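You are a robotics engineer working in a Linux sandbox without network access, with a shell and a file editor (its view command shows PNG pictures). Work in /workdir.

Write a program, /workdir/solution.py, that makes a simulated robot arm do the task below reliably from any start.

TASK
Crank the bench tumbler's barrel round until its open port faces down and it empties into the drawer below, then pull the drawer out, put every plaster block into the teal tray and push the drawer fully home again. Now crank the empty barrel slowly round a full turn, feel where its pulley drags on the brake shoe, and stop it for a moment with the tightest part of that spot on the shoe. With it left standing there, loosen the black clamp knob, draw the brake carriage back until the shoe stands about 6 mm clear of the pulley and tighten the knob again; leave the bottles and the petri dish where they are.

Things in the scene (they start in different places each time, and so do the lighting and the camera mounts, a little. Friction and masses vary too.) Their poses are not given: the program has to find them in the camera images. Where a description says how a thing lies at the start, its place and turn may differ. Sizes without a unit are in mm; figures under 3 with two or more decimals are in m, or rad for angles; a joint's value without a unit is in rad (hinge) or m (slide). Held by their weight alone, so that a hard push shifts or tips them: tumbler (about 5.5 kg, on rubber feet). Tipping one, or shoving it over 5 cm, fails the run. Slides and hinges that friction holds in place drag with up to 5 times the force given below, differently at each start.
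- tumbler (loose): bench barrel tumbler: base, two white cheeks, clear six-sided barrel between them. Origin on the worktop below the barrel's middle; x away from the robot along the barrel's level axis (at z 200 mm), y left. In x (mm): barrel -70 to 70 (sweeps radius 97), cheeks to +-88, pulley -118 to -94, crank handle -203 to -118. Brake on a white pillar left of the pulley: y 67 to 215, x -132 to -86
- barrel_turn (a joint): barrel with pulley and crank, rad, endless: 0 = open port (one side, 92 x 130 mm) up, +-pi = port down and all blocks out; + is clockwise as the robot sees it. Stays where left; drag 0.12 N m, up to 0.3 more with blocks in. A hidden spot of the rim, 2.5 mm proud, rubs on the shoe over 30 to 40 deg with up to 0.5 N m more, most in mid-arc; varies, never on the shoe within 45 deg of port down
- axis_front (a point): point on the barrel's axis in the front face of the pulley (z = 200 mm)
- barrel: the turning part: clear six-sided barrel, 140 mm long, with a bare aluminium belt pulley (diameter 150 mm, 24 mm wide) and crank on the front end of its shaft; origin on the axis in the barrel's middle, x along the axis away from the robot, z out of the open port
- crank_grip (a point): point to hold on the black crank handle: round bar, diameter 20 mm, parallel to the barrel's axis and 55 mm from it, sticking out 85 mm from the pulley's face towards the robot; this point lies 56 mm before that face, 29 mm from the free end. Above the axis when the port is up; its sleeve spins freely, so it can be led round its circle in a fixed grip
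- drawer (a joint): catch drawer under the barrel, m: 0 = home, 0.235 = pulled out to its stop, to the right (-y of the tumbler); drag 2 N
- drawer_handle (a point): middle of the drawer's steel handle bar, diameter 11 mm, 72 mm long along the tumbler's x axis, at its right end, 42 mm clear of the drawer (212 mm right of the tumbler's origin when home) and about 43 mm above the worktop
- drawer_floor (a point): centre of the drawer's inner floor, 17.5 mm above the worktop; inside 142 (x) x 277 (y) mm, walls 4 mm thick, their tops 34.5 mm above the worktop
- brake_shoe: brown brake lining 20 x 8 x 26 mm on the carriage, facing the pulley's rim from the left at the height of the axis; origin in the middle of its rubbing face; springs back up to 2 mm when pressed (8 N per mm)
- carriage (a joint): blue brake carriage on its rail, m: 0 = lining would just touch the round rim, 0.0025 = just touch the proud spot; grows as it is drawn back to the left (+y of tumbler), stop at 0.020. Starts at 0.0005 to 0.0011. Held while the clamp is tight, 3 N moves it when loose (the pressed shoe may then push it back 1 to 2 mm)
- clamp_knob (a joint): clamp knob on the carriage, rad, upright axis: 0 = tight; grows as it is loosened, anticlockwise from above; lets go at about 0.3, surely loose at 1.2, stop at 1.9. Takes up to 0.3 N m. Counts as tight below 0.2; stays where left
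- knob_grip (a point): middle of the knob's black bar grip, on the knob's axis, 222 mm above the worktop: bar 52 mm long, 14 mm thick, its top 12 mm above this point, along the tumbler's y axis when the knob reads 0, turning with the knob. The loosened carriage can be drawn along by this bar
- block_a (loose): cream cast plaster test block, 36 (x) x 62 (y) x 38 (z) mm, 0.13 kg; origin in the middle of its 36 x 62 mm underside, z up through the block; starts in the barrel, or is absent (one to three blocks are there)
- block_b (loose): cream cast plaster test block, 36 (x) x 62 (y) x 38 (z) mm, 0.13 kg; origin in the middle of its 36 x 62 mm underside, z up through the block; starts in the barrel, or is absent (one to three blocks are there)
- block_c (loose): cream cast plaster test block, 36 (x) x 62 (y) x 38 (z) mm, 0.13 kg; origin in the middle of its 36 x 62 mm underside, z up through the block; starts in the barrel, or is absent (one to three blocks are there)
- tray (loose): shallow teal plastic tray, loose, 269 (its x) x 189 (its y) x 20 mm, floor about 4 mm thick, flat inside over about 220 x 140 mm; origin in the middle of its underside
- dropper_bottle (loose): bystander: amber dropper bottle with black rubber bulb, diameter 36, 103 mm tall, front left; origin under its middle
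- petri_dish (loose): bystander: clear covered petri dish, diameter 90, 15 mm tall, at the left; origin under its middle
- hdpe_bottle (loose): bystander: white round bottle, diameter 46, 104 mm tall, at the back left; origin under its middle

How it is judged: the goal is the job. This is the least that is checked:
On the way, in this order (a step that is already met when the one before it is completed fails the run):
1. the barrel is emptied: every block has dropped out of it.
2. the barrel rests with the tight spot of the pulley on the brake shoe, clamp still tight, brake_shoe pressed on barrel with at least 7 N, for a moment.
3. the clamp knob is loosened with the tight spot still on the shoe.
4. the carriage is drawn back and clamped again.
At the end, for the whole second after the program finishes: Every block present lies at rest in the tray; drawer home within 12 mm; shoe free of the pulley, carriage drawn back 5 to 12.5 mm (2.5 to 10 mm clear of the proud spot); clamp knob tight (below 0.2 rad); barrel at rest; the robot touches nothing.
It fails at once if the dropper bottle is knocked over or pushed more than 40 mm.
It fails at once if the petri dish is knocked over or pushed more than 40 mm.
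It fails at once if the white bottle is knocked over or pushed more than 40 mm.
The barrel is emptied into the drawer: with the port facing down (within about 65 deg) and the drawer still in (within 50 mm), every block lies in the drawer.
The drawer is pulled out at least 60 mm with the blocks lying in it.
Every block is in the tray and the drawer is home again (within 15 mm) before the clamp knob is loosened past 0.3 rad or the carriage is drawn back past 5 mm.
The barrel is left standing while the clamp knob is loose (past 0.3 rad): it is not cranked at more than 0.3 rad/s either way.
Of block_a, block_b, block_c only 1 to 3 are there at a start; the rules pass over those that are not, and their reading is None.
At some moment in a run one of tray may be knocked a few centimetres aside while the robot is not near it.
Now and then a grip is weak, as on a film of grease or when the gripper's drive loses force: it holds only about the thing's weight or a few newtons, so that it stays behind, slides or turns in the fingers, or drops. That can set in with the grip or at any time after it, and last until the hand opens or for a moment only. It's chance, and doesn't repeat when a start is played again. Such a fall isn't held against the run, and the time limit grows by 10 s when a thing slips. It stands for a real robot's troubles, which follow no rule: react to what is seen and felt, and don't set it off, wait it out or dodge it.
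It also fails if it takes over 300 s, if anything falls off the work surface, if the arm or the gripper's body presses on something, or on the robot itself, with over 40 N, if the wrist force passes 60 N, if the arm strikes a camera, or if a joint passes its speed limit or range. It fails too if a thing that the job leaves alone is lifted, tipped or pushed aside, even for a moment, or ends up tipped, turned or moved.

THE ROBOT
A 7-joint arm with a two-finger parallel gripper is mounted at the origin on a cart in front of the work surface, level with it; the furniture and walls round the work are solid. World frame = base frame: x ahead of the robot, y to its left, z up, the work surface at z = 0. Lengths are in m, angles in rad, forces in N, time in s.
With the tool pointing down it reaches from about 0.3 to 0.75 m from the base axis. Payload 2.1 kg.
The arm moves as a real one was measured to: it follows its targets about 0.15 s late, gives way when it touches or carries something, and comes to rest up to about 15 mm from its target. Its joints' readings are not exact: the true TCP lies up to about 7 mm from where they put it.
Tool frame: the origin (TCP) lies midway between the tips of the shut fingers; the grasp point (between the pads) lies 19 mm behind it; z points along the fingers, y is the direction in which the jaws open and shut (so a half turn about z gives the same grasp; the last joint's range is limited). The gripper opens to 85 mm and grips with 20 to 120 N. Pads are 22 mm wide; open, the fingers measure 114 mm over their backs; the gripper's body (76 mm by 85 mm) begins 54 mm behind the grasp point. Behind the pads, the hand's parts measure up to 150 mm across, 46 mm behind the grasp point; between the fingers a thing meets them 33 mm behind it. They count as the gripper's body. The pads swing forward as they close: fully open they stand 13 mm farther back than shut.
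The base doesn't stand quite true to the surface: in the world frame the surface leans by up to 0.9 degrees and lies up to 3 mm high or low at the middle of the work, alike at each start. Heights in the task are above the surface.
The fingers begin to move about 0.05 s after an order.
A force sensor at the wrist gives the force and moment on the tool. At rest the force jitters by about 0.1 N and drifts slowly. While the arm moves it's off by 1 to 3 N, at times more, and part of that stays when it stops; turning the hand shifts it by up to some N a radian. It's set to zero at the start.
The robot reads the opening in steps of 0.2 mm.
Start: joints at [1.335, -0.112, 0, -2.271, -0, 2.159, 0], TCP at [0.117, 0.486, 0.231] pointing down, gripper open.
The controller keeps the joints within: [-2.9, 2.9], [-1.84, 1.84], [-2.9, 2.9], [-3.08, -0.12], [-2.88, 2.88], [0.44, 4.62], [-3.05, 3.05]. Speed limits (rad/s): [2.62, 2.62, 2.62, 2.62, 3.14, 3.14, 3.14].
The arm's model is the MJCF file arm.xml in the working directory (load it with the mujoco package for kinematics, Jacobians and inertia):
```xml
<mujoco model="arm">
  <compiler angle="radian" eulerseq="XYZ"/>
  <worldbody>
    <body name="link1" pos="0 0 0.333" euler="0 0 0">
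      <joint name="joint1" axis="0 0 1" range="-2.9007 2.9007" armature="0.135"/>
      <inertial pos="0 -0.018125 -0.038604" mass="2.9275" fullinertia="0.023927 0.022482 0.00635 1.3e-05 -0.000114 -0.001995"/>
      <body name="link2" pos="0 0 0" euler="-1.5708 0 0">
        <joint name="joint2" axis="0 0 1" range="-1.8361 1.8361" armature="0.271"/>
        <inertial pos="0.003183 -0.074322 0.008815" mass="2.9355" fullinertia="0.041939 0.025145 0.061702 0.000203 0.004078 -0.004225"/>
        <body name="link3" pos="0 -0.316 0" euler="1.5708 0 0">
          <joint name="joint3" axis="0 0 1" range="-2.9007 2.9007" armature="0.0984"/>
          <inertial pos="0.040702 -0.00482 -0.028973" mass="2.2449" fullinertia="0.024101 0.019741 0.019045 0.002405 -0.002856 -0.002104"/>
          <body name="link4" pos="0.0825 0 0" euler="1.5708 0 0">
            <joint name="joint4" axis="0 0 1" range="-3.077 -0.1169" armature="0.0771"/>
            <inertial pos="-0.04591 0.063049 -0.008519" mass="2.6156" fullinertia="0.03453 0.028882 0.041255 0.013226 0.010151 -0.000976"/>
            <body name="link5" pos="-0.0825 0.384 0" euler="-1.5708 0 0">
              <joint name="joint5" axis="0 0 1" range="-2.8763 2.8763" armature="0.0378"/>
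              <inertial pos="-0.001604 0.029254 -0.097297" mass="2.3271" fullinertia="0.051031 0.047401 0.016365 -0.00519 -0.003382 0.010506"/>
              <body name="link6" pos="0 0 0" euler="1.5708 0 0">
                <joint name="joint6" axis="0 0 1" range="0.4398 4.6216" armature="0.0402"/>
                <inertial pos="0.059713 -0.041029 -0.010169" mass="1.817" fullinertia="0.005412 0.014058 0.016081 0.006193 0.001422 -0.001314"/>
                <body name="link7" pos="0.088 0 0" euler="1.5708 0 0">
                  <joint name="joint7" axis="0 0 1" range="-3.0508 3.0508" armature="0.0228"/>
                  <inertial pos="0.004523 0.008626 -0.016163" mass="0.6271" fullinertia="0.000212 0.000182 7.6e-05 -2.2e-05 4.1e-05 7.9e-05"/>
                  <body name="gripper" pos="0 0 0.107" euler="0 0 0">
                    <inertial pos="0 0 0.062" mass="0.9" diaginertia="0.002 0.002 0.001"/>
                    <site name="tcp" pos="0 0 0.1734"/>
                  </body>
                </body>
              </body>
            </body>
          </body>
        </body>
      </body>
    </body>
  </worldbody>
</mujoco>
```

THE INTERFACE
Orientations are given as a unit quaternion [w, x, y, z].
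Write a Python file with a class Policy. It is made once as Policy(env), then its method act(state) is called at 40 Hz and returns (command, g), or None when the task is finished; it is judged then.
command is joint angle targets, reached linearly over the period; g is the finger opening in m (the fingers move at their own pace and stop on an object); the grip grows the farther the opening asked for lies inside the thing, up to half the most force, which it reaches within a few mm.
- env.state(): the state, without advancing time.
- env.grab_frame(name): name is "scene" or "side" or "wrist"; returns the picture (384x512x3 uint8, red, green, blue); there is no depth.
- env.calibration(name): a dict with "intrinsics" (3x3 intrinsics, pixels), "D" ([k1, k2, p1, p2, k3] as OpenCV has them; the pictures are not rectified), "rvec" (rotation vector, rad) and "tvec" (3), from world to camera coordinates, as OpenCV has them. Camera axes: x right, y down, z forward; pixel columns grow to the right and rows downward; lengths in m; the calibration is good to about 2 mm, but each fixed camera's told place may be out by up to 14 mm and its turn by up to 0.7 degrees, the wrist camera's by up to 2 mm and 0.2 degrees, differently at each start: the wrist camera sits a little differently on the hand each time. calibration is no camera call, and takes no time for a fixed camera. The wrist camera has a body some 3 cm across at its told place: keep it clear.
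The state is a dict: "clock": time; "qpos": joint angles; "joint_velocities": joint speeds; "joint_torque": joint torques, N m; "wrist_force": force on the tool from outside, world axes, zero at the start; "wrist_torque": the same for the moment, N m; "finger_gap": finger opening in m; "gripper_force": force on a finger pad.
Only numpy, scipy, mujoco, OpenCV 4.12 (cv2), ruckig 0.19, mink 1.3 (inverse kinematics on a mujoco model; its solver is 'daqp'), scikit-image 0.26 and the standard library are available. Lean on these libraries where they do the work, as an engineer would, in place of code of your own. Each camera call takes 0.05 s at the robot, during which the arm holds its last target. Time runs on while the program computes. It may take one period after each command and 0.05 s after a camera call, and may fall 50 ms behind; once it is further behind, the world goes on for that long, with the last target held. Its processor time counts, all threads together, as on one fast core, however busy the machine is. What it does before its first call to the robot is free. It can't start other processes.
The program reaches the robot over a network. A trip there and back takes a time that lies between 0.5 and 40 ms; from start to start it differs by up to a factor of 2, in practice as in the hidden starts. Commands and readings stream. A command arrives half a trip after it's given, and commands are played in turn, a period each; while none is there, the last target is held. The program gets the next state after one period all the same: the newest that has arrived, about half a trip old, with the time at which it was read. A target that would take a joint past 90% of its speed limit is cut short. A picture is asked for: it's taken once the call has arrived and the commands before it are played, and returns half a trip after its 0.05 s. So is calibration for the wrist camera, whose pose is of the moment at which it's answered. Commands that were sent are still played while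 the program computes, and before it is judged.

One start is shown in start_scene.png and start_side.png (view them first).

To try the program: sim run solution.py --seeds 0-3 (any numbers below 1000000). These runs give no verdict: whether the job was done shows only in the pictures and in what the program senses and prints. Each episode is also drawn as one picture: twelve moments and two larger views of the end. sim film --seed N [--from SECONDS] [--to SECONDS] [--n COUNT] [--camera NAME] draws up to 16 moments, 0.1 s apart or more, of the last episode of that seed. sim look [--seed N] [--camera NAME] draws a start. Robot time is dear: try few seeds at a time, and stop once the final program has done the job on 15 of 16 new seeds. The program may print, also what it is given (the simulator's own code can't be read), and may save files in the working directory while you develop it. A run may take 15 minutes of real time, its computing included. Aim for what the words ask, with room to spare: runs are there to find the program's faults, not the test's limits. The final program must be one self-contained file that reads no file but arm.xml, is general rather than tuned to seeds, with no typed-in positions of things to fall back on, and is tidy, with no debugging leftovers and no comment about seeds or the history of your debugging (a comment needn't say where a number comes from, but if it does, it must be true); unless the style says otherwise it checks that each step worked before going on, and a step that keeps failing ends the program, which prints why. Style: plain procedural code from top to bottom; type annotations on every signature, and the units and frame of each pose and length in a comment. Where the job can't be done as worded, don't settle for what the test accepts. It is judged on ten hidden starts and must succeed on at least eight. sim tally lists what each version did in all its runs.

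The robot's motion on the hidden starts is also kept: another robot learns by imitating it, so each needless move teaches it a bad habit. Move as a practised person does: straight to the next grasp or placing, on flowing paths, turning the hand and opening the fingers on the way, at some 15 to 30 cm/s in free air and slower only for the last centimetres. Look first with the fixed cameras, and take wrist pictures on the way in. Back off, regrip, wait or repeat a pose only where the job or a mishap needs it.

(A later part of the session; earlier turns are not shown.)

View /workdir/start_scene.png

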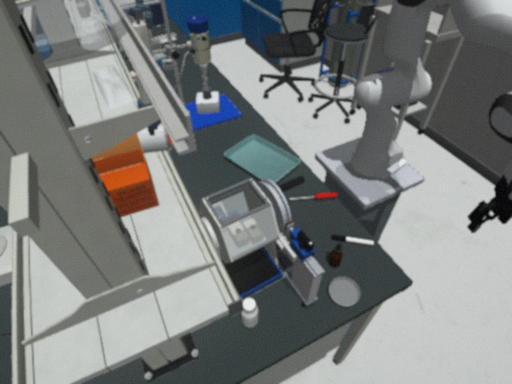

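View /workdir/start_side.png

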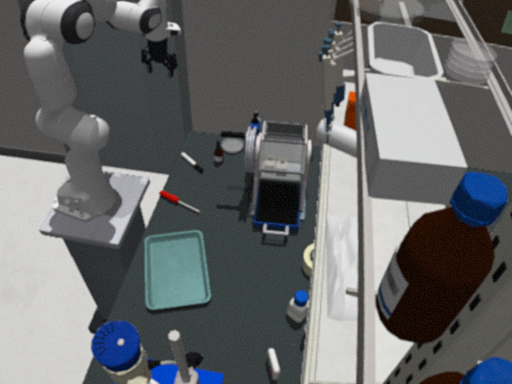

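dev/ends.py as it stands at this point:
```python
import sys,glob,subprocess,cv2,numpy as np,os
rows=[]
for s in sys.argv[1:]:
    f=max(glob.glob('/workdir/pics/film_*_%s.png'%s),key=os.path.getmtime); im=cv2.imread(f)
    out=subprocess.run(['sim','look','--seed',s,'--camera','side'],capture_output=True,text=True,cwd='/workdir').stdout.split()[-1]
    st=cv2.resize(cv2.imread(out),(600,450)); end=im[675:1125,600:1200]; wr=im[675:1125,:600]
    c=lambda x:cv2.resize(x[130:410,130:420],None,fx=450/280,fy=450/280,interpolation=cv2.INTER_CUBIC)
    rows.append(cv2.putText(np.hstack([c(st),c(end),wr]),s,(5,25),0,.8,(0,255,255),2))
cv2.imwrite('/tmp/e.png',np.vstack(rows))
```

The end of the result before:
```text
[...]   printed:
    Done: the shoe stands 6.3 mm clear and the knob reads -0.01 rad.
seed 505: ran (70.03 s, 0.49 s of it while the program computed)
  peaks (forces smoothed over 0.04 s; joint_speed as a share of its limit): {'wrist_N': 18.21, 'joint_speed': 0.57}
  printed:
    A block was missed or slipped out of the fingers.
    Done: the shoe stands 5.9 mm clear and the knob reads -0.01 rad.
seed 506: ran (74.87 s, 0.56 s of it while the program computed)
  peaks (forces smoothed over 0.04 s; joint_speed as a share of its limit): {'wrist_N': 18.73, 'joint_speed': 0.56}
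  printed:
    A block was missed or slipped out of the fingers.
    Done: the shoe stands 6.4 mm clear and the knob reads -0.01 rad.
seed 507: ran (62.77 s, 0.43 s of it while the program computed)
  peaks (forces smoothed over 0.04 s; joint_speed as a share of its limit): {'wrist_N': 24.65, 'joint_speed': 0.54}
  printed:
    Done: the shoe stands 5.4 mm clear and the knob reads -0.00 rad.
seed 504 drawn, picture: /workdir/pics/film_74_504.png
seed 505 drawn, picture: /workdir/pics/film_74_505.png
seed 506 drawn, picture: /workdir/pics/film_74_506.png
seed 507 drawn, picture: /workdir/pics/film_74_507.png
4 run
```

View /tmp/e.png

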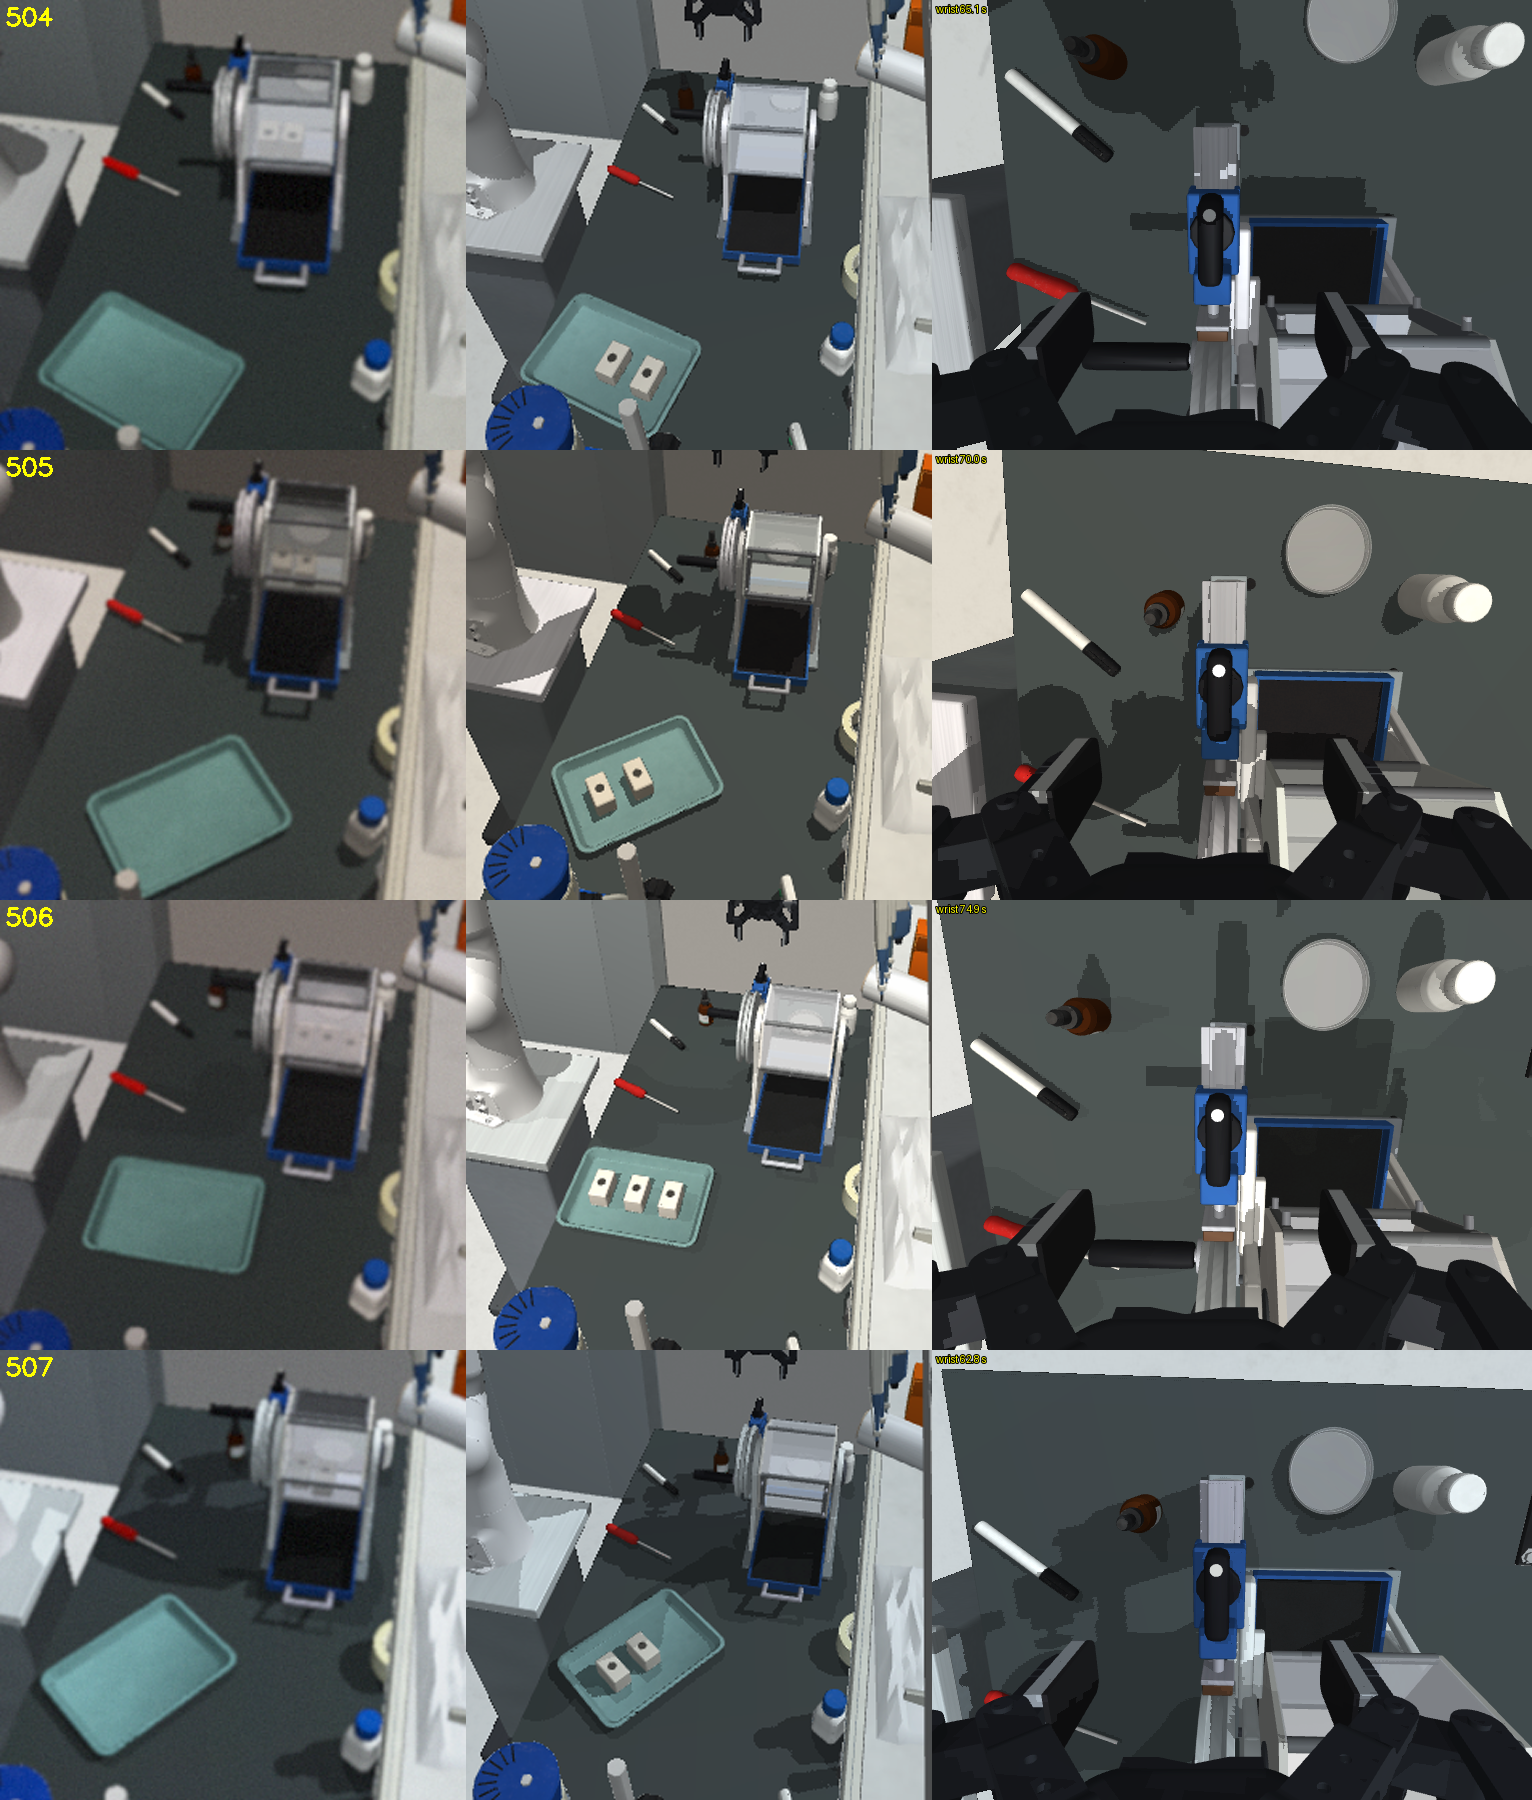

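```bash
cd /workdir && a=$(sim film --seed 505 --from 18.5 --to 32 --n 16 --camera wrist | awk '{print $2}'); b=$(sim film --seed 506 --from 15.5 --to 35 --n 16 --camera wrist | awk '{print $2}'); python -c "
import cv2,numpy as np; cv2.imwrite('/tmp/f.png',np.vstack([cv2.imread('$a'),cv2.imread('$b')]))"
```

View /tmp/f.png

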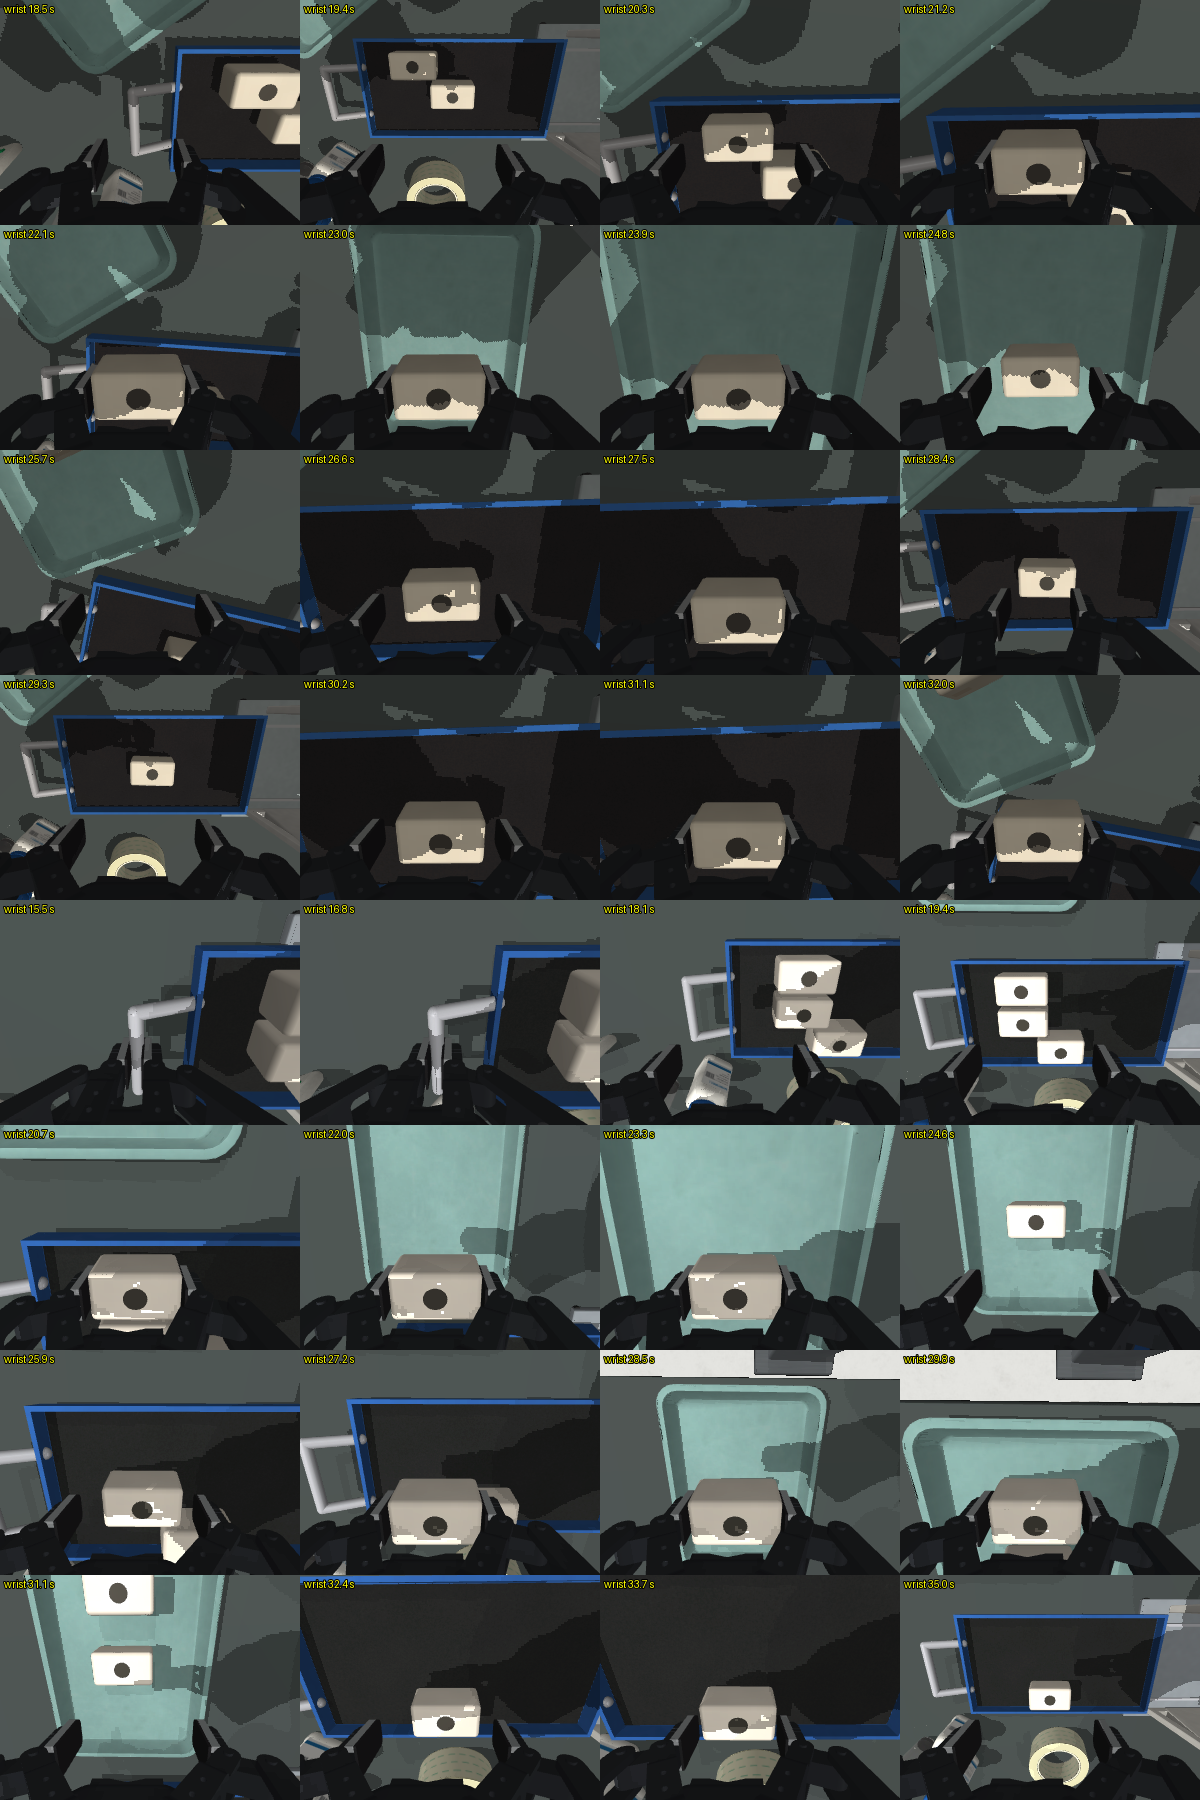

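```bash
cd /workdir && sim run solution.py --seeds 508-511 && python dev/ends.py 508 509 510 511
```

View /tmp/e.png

```text
seed 508: ran (73.34 s, 0.59 s of it while the program computed)
  peaks (forces smoothed over 0.04 s; joint_speed as a share of its limit): {'wrist_N': 20.45, 'joint_speed': 0.56}
  printed:
    Done: the shoe stands 6.0 mm clear and the knob reads -0.01 rad.
seed 509: ran (67.7 s, 0.48 s of it while the program computed)
  peaks (forces smoothed over 0.04 s; joint_speed as a share of its limit): {'wrist_N': 19.35, 'joint_speed': 0.58}
  printed:
    Done: the shoe stands 6.8 mm clear and the knob reads -0.01 rad.
seed 510: ran (77.33 s, 0.52 s of it while the program computed)
  peaks (forces smoothed over 0.04 s; joint_speed as a share of its limit): {'wrist_N': 24.06, 'joint_speed': 0.56}
  printed:
    A block was missed or slipped out of the fingers.
    Done: the shoe stands 5.9 mm clear and the knob reads -0.01 rad.
seed 511: ran (72.27 s, 0.47 s of it while the program computed)
  peaks (forces smoothed over 0.04 s; joint_speed as a share of its limit): {'wrist_N': 35.37, 'joint_speed': 0.6}
  printed:
    Done: the shoe stands 6.1 mm clear and the knob reads -0.01 rad.
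seed 508 drawn, picture: /workdir/pics/film_78_508.png
seed 509 drawn, picture: /workdir/pics/film_78_509.png
seed 510 drawn, picture: /workdir/pics/film_78_510.png
seed 511 drawn, picture: /workdir/pics/film_78_511.png
4 run
```

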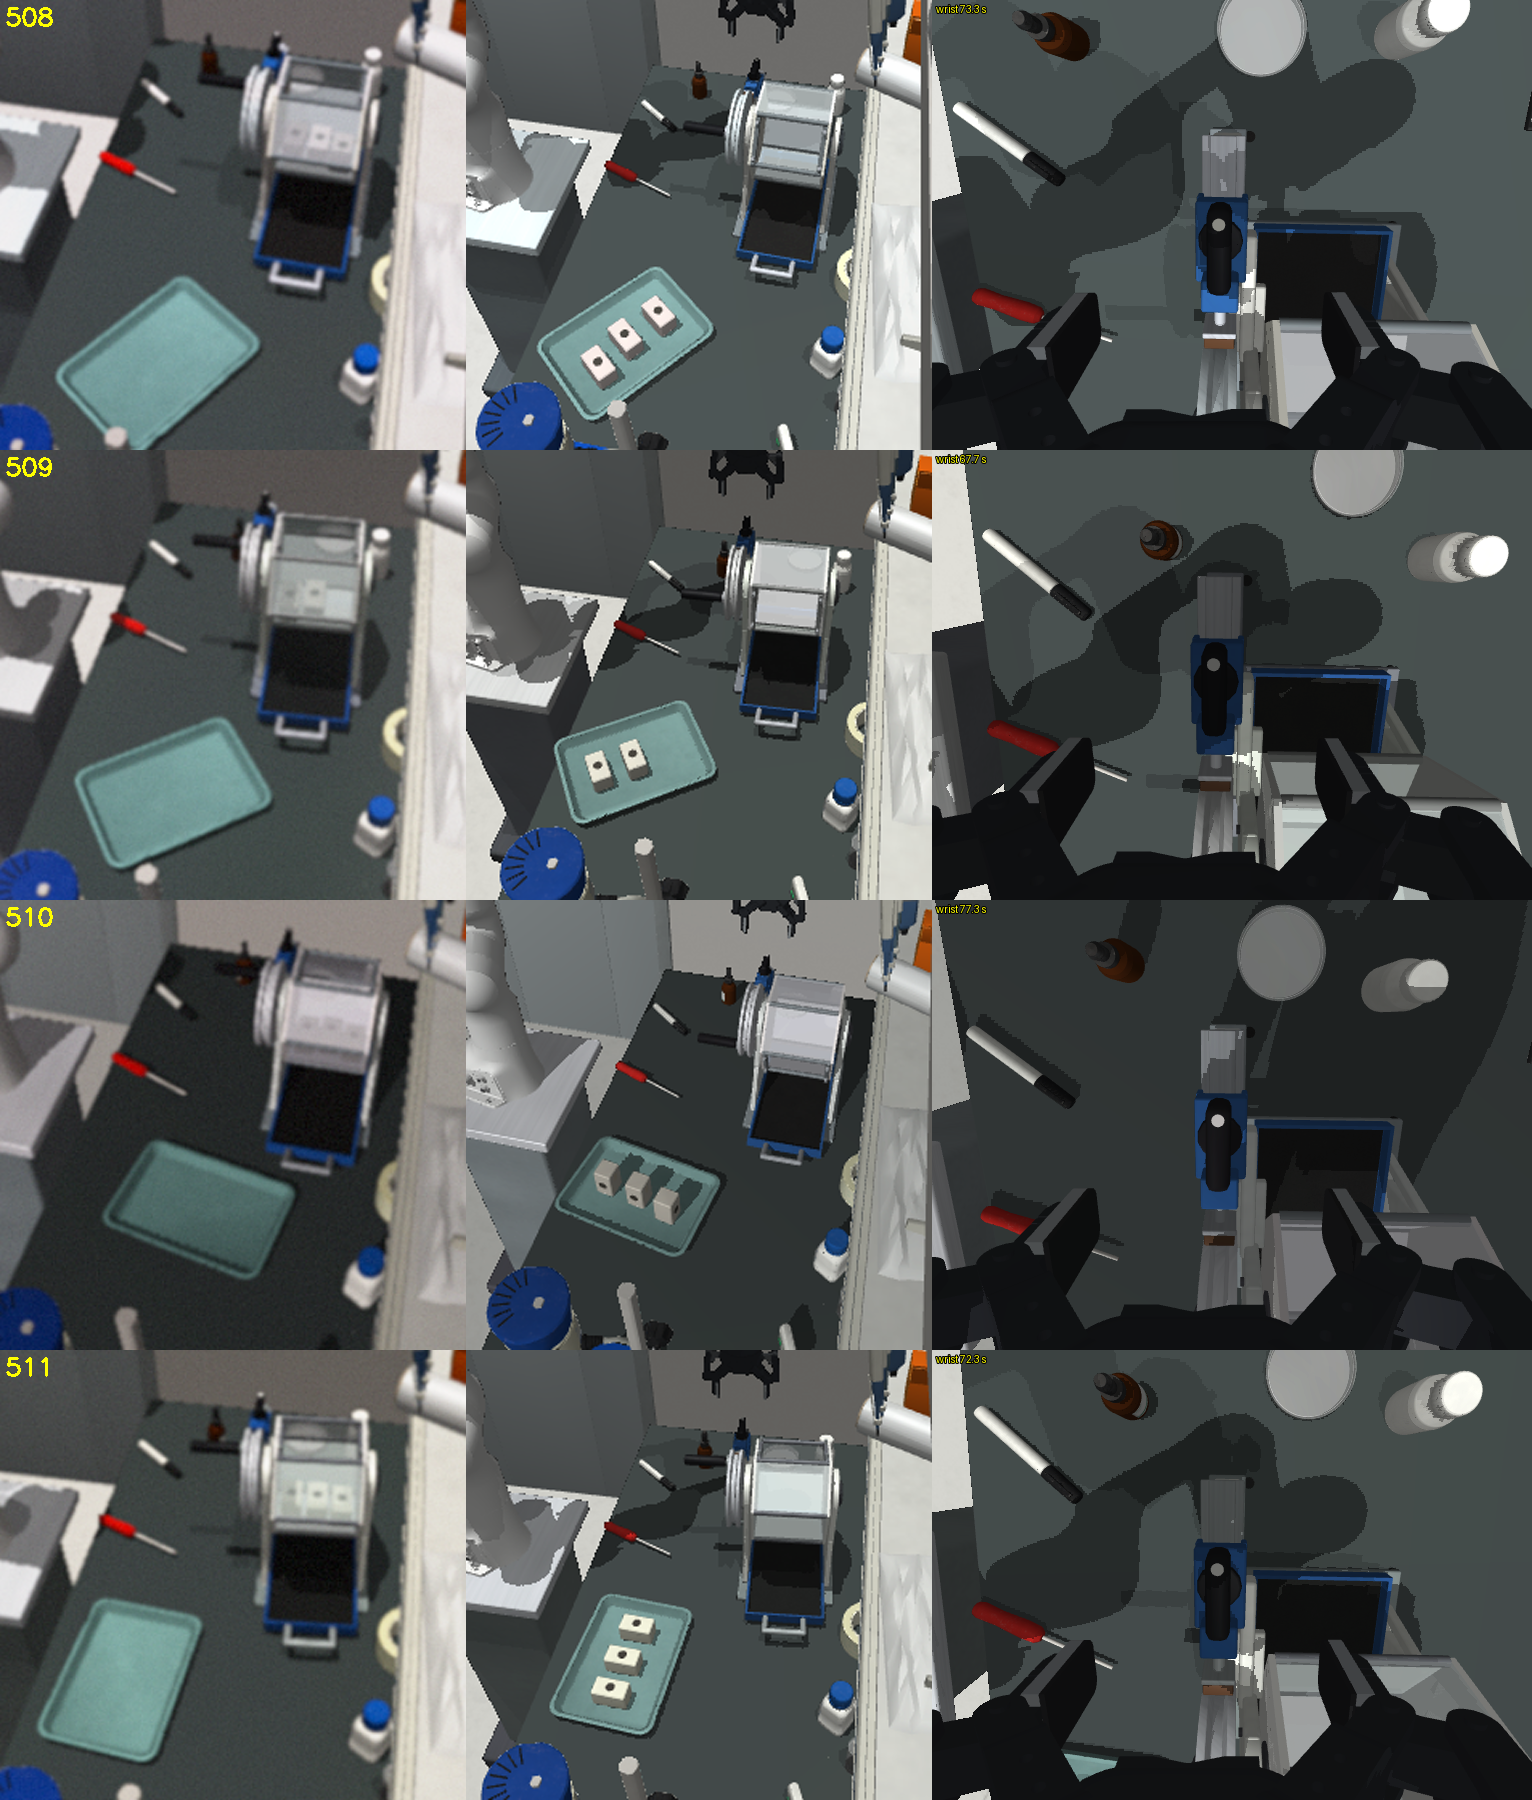

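```bash
cd /workdir && a=$(sim film --seed 510 --from 19 --to 40 --n 16 --camera wrist | awk '{print $2}'); b=$(sim film --seed 511 --from 16 --to 37 --n 16 --camera wrist | awk '{print $2}'); python -c "
import cv2,numpy as np; cv2.imwrite('/tmp/f.png',np.vstack([cv2.imread('$a'),cv2.imread('$b')]))"; sim run solution.py --seeds 512-515 && python dev/ends.py 512 513 514 515
```

View /tmp/f.png

View /tmp/e.png

```text
seed 512: ran (56.16 s, 0.51 s of it while the program computed)
  peaks (forces smoothed over 0.04 s; joint_speed as a share of its limit): {'wrist_N': 20.74, 'joint_speed': 0.53}
  printed:
    Done: the shoe stands 6.1 mm clear and the knob reads -0.01 rad.
seed 513: ran (73.63 s, 0.66 s of it while the program computed)
  peaks (forces smoothed over 0.04 s; joint_speed as a share of its limit): {'wrist_N': 21.36, 'joint_speed': 0.58}
  printed:
    Done: the shoe stands 5.4 mm clear and the knob reads -0.01 rad.
seed 514: ran (59.78 s, 0.42 s of it while the program computed)
  peaks (forces smoothed over 0.04 s; joint_speed as a share of its limit): {'wrist_N': 20.4, 'joint_speed': 0.58}
  printed:
    Done: the shoe stands 6.4 mm clear and the knob reads -0.01 rad.
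seed 515: ran (73.01 s, 0.55 s of it while the program computed)
  peaks (forces smoothed over 0.04 s; joint_speed as a share of its limit): {'wrist_N': 14.8, 'joint_speed': 0.6}
  printed:
    A block was missed or slipped out of the fingers.
    Done: the shoe stands 5.9 mm clear and the knob reads -0.01 rad.
seed 512 drawn, picture: /workdir/pics/film_82_512.png
seed 513 drawn, picture: /workdir/pics/film_82_513.png
seed 514 drawn, picture: /workdir/pics/film_82_514.png
seed 515 drawn, picture: /workdir/pics/film_82_515.png
4 run
```

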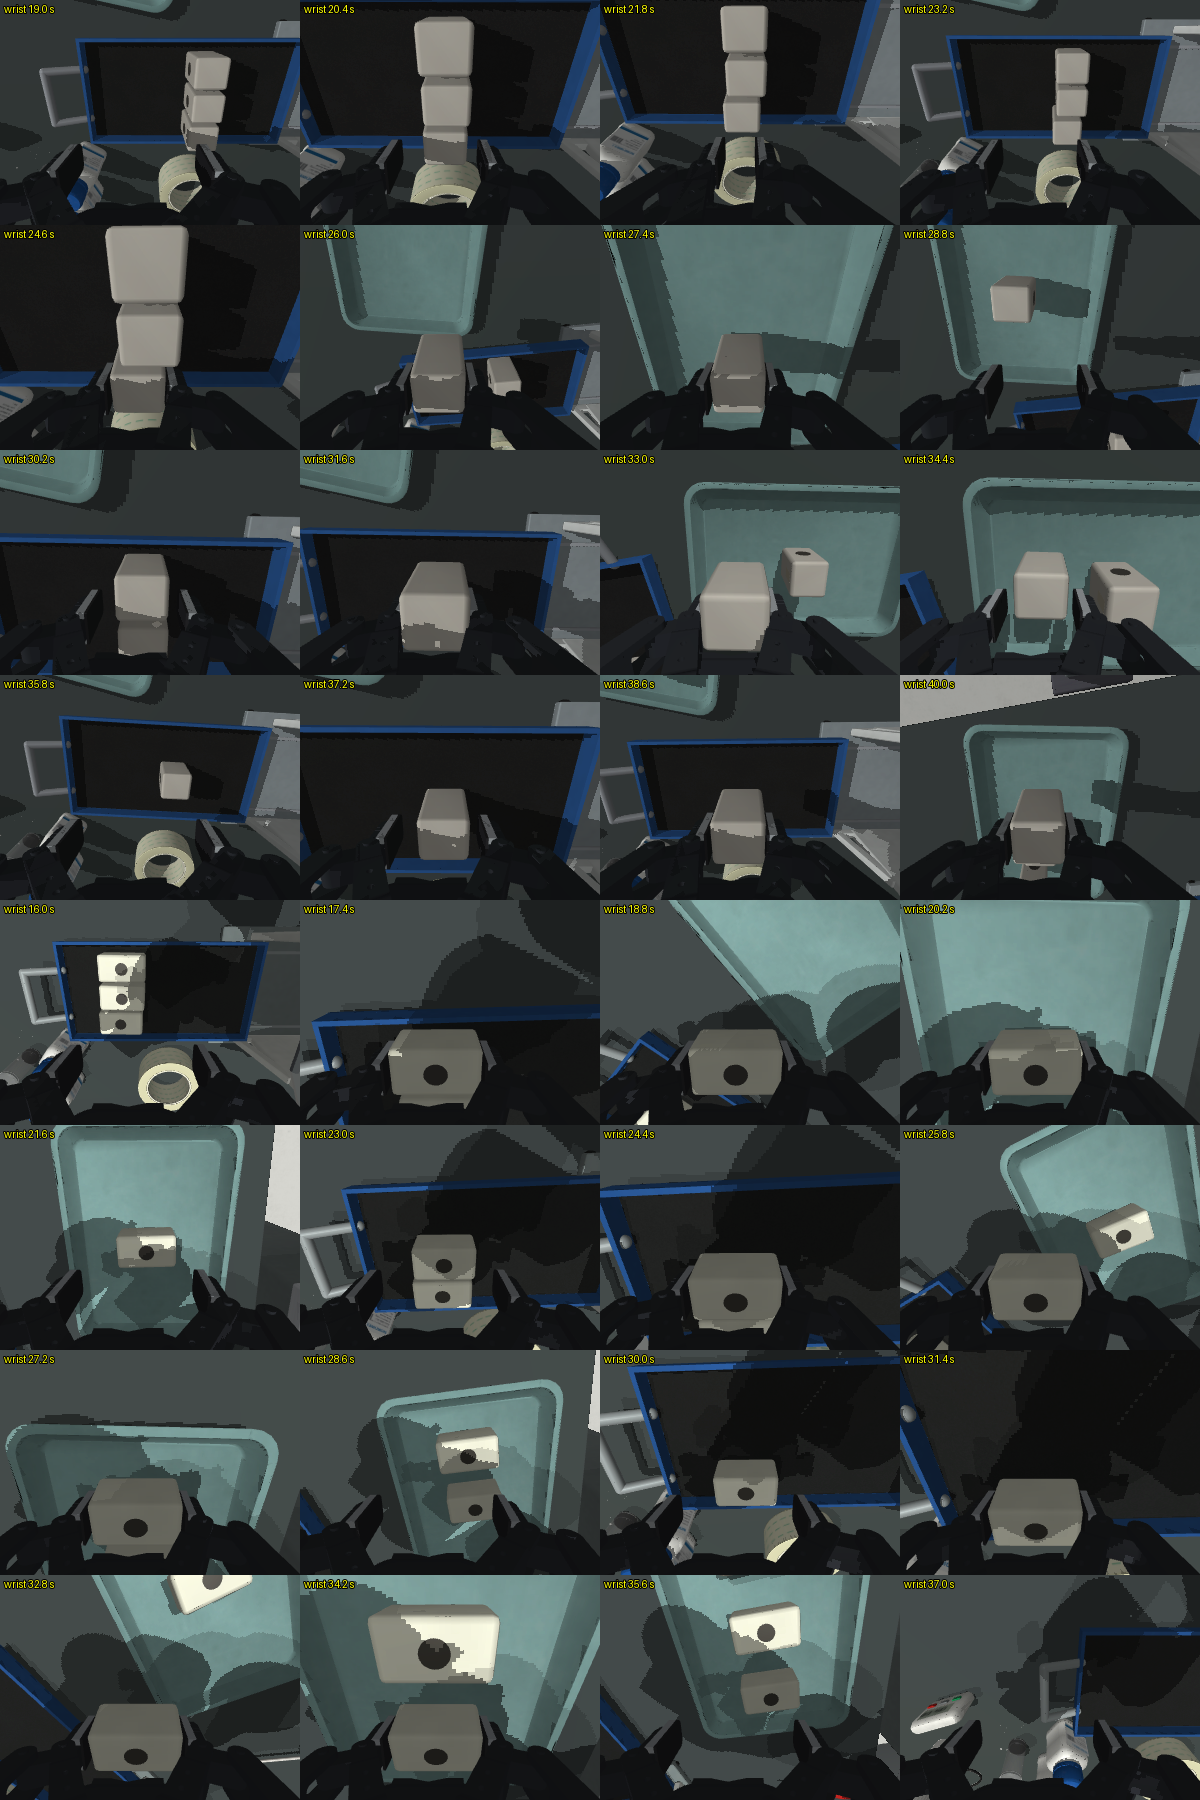

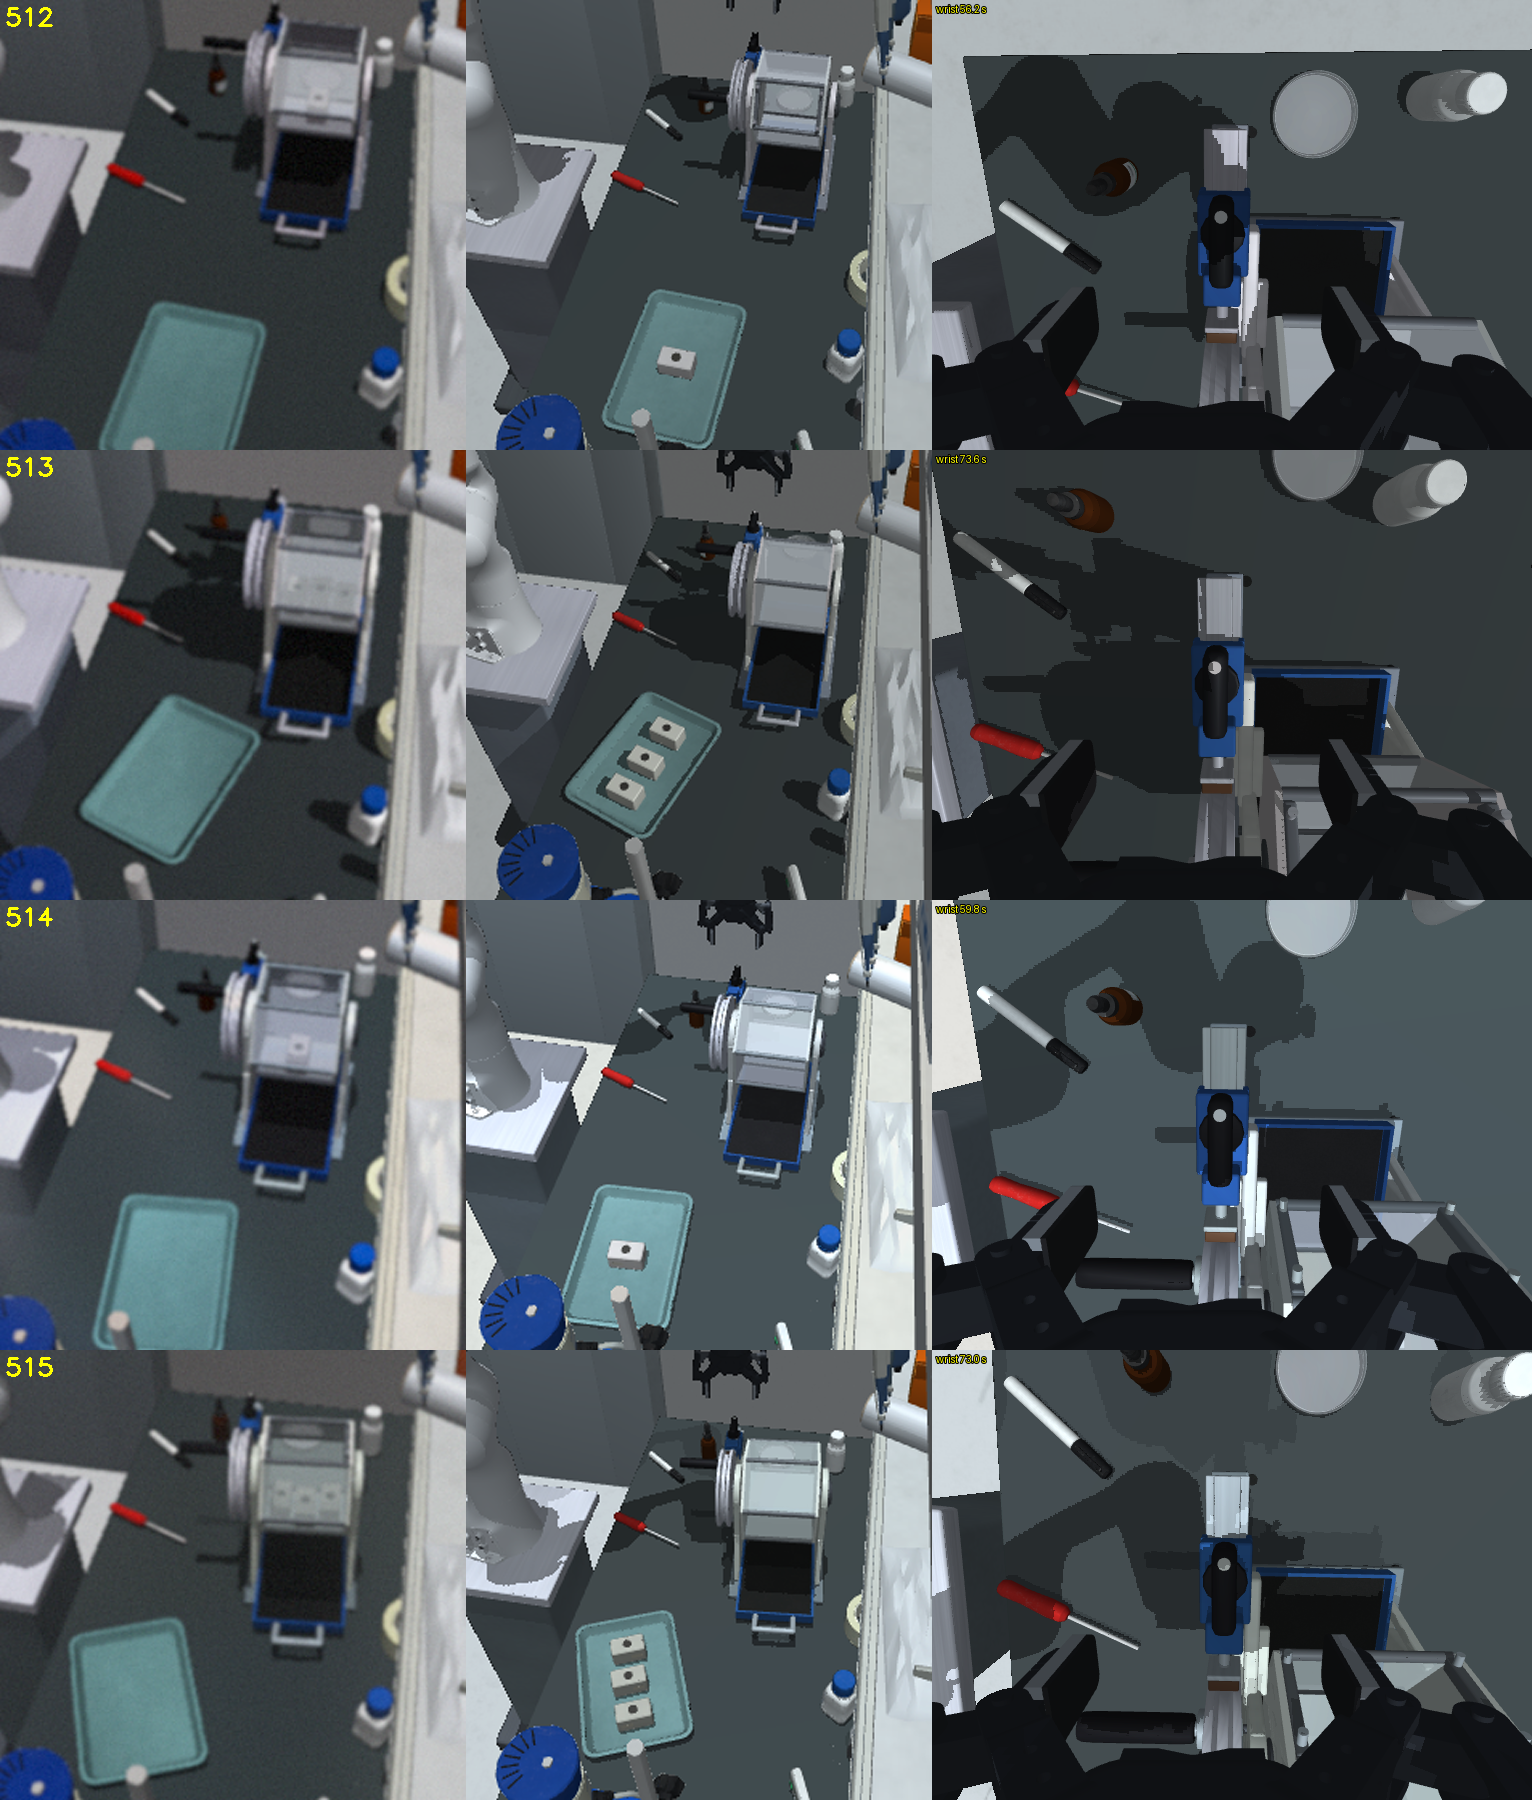

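```bash
cd /workdir && cp $(sim film --seed 515 --from 16 --to 34 --n 16 --camera wrist | awk '{print $2}') /tmp/f.png; sim tally | tail -12; md5sum solution.py; wc -l solution.py; grep -n -i "seed\|debug\|todo\|pickle\|open(\|imwrite" solution.py; python - <<'E'
import ast,re
s=open('/workdir/solution.py').read(); t=ast.parse(s)
for n in ast.walk(t):
    if isinstance(n,ast.FunctionDef) and (n.returns is None or any(a.annotation is None and a.arg!='self' for a in n.args.args)): print('unannotated',n.name)
names=set()
for n in t.body:
    if isinstance(n,(ast.FunctionDef,ast.ClassDef)): names.add(n.name)
    if isinstance(n,ast.Assign): names|={x.id for tt in n.targets for x in ast.walk(tt) if isinstance(x,ast.Name)}
    if isinstance(n,(ast.Import,ast.ImportFrom)): names|={(a.asname or a.name) for a in n.names}
print('used once only:',[n for n in names if len(re.findall(r'\b%s\b'%n,s))<2])
E
```

View /tmp/f.png

```text
version 12, dev/runC.py: 1 runs, on seeds 17; peak wrist force 18 N, highest fall 54 mm, largest shift of a thing to be left alone 0 mm
version 13, solution.py: 4 runs, on seeds 100-103; peak wrist force 27 N, highest fall 56 mm, largest shift of a thing to be left alone 0 mm
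version 14, dev/run.py: 1 runs, on seeds 103; peak wrist force 26 N, highest fall 66 mm, largest shift of a thing to be left alone 0 mm
version 15, dev/run.py: 1 runs, on seeds 103; peak wrist force 19 N, highest fall 51 mm, largest shift of a thing to be left alone 0 mm
version 16, solution.py: 4 runs, on seeds 200-203; peak wrist force 24 N, highest fall 58 mm, largest shift of a thing to be left alone 0 mm
version 17, dev/run.py: 1 runs, on seeds 201; peak wrist force 24 N, highest fall 52 mm, largest shift of a thing to be left alone 0 mm
version 18, solution.py: 12 runs, on seeds 300-311; peak wrist force 24 N, highest fall 60 mm, largest shift of a thing to be left alone 0 mm
version 19, dev/run.py: 1 runs, on seeds 309; peak wrist force 20 N, highest fall 69 mm, largest shift of a thing to be left alone 0 mm
version 20, dev/runD.py: 1 runs, on seeds 103; peak wrist force 19 N, highest fall 40 mm, largest shift of a thing to be left alone 0 mm
version 21, solution.py: 12 runs, on seeds 400-411; peak wrist force 58 N, highest fall 65 mm, largest shift of a thing to be left alone 0 mm
version 22, dev/run.py: 1 runs, on seeds 408; peak wrist force 19 N, highest fall 61 mm, largest shift of a thing to be left alone 0 mm
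version 23, solution.py as it stands: 16 runs, on seeds 500-515; peak wrist force 35 N, highest fall 73 mm, largest shift of a thing to be left alone 0 mm
bc809c2460c855343727a762bf5efc21  solution.py
1338 solution.py
used once only: ['Policy']
```

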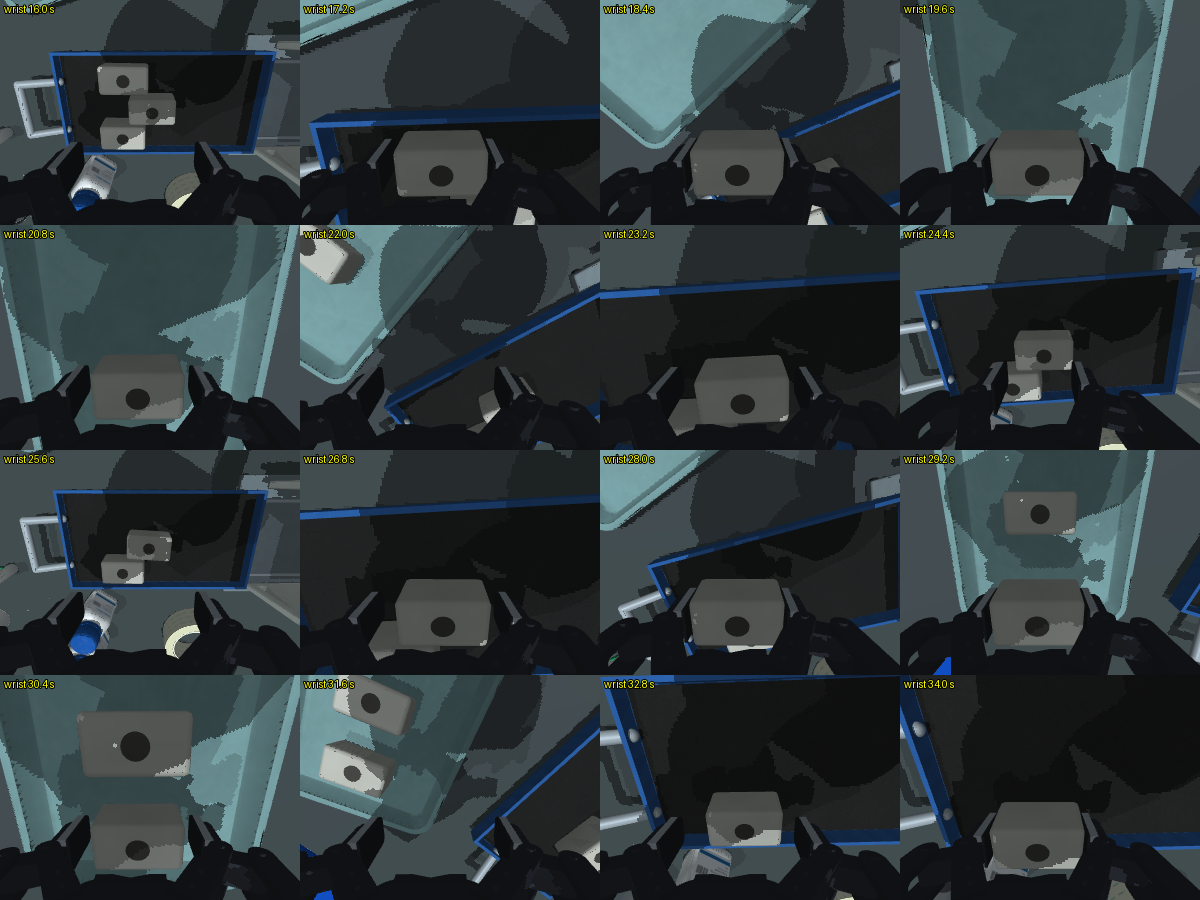

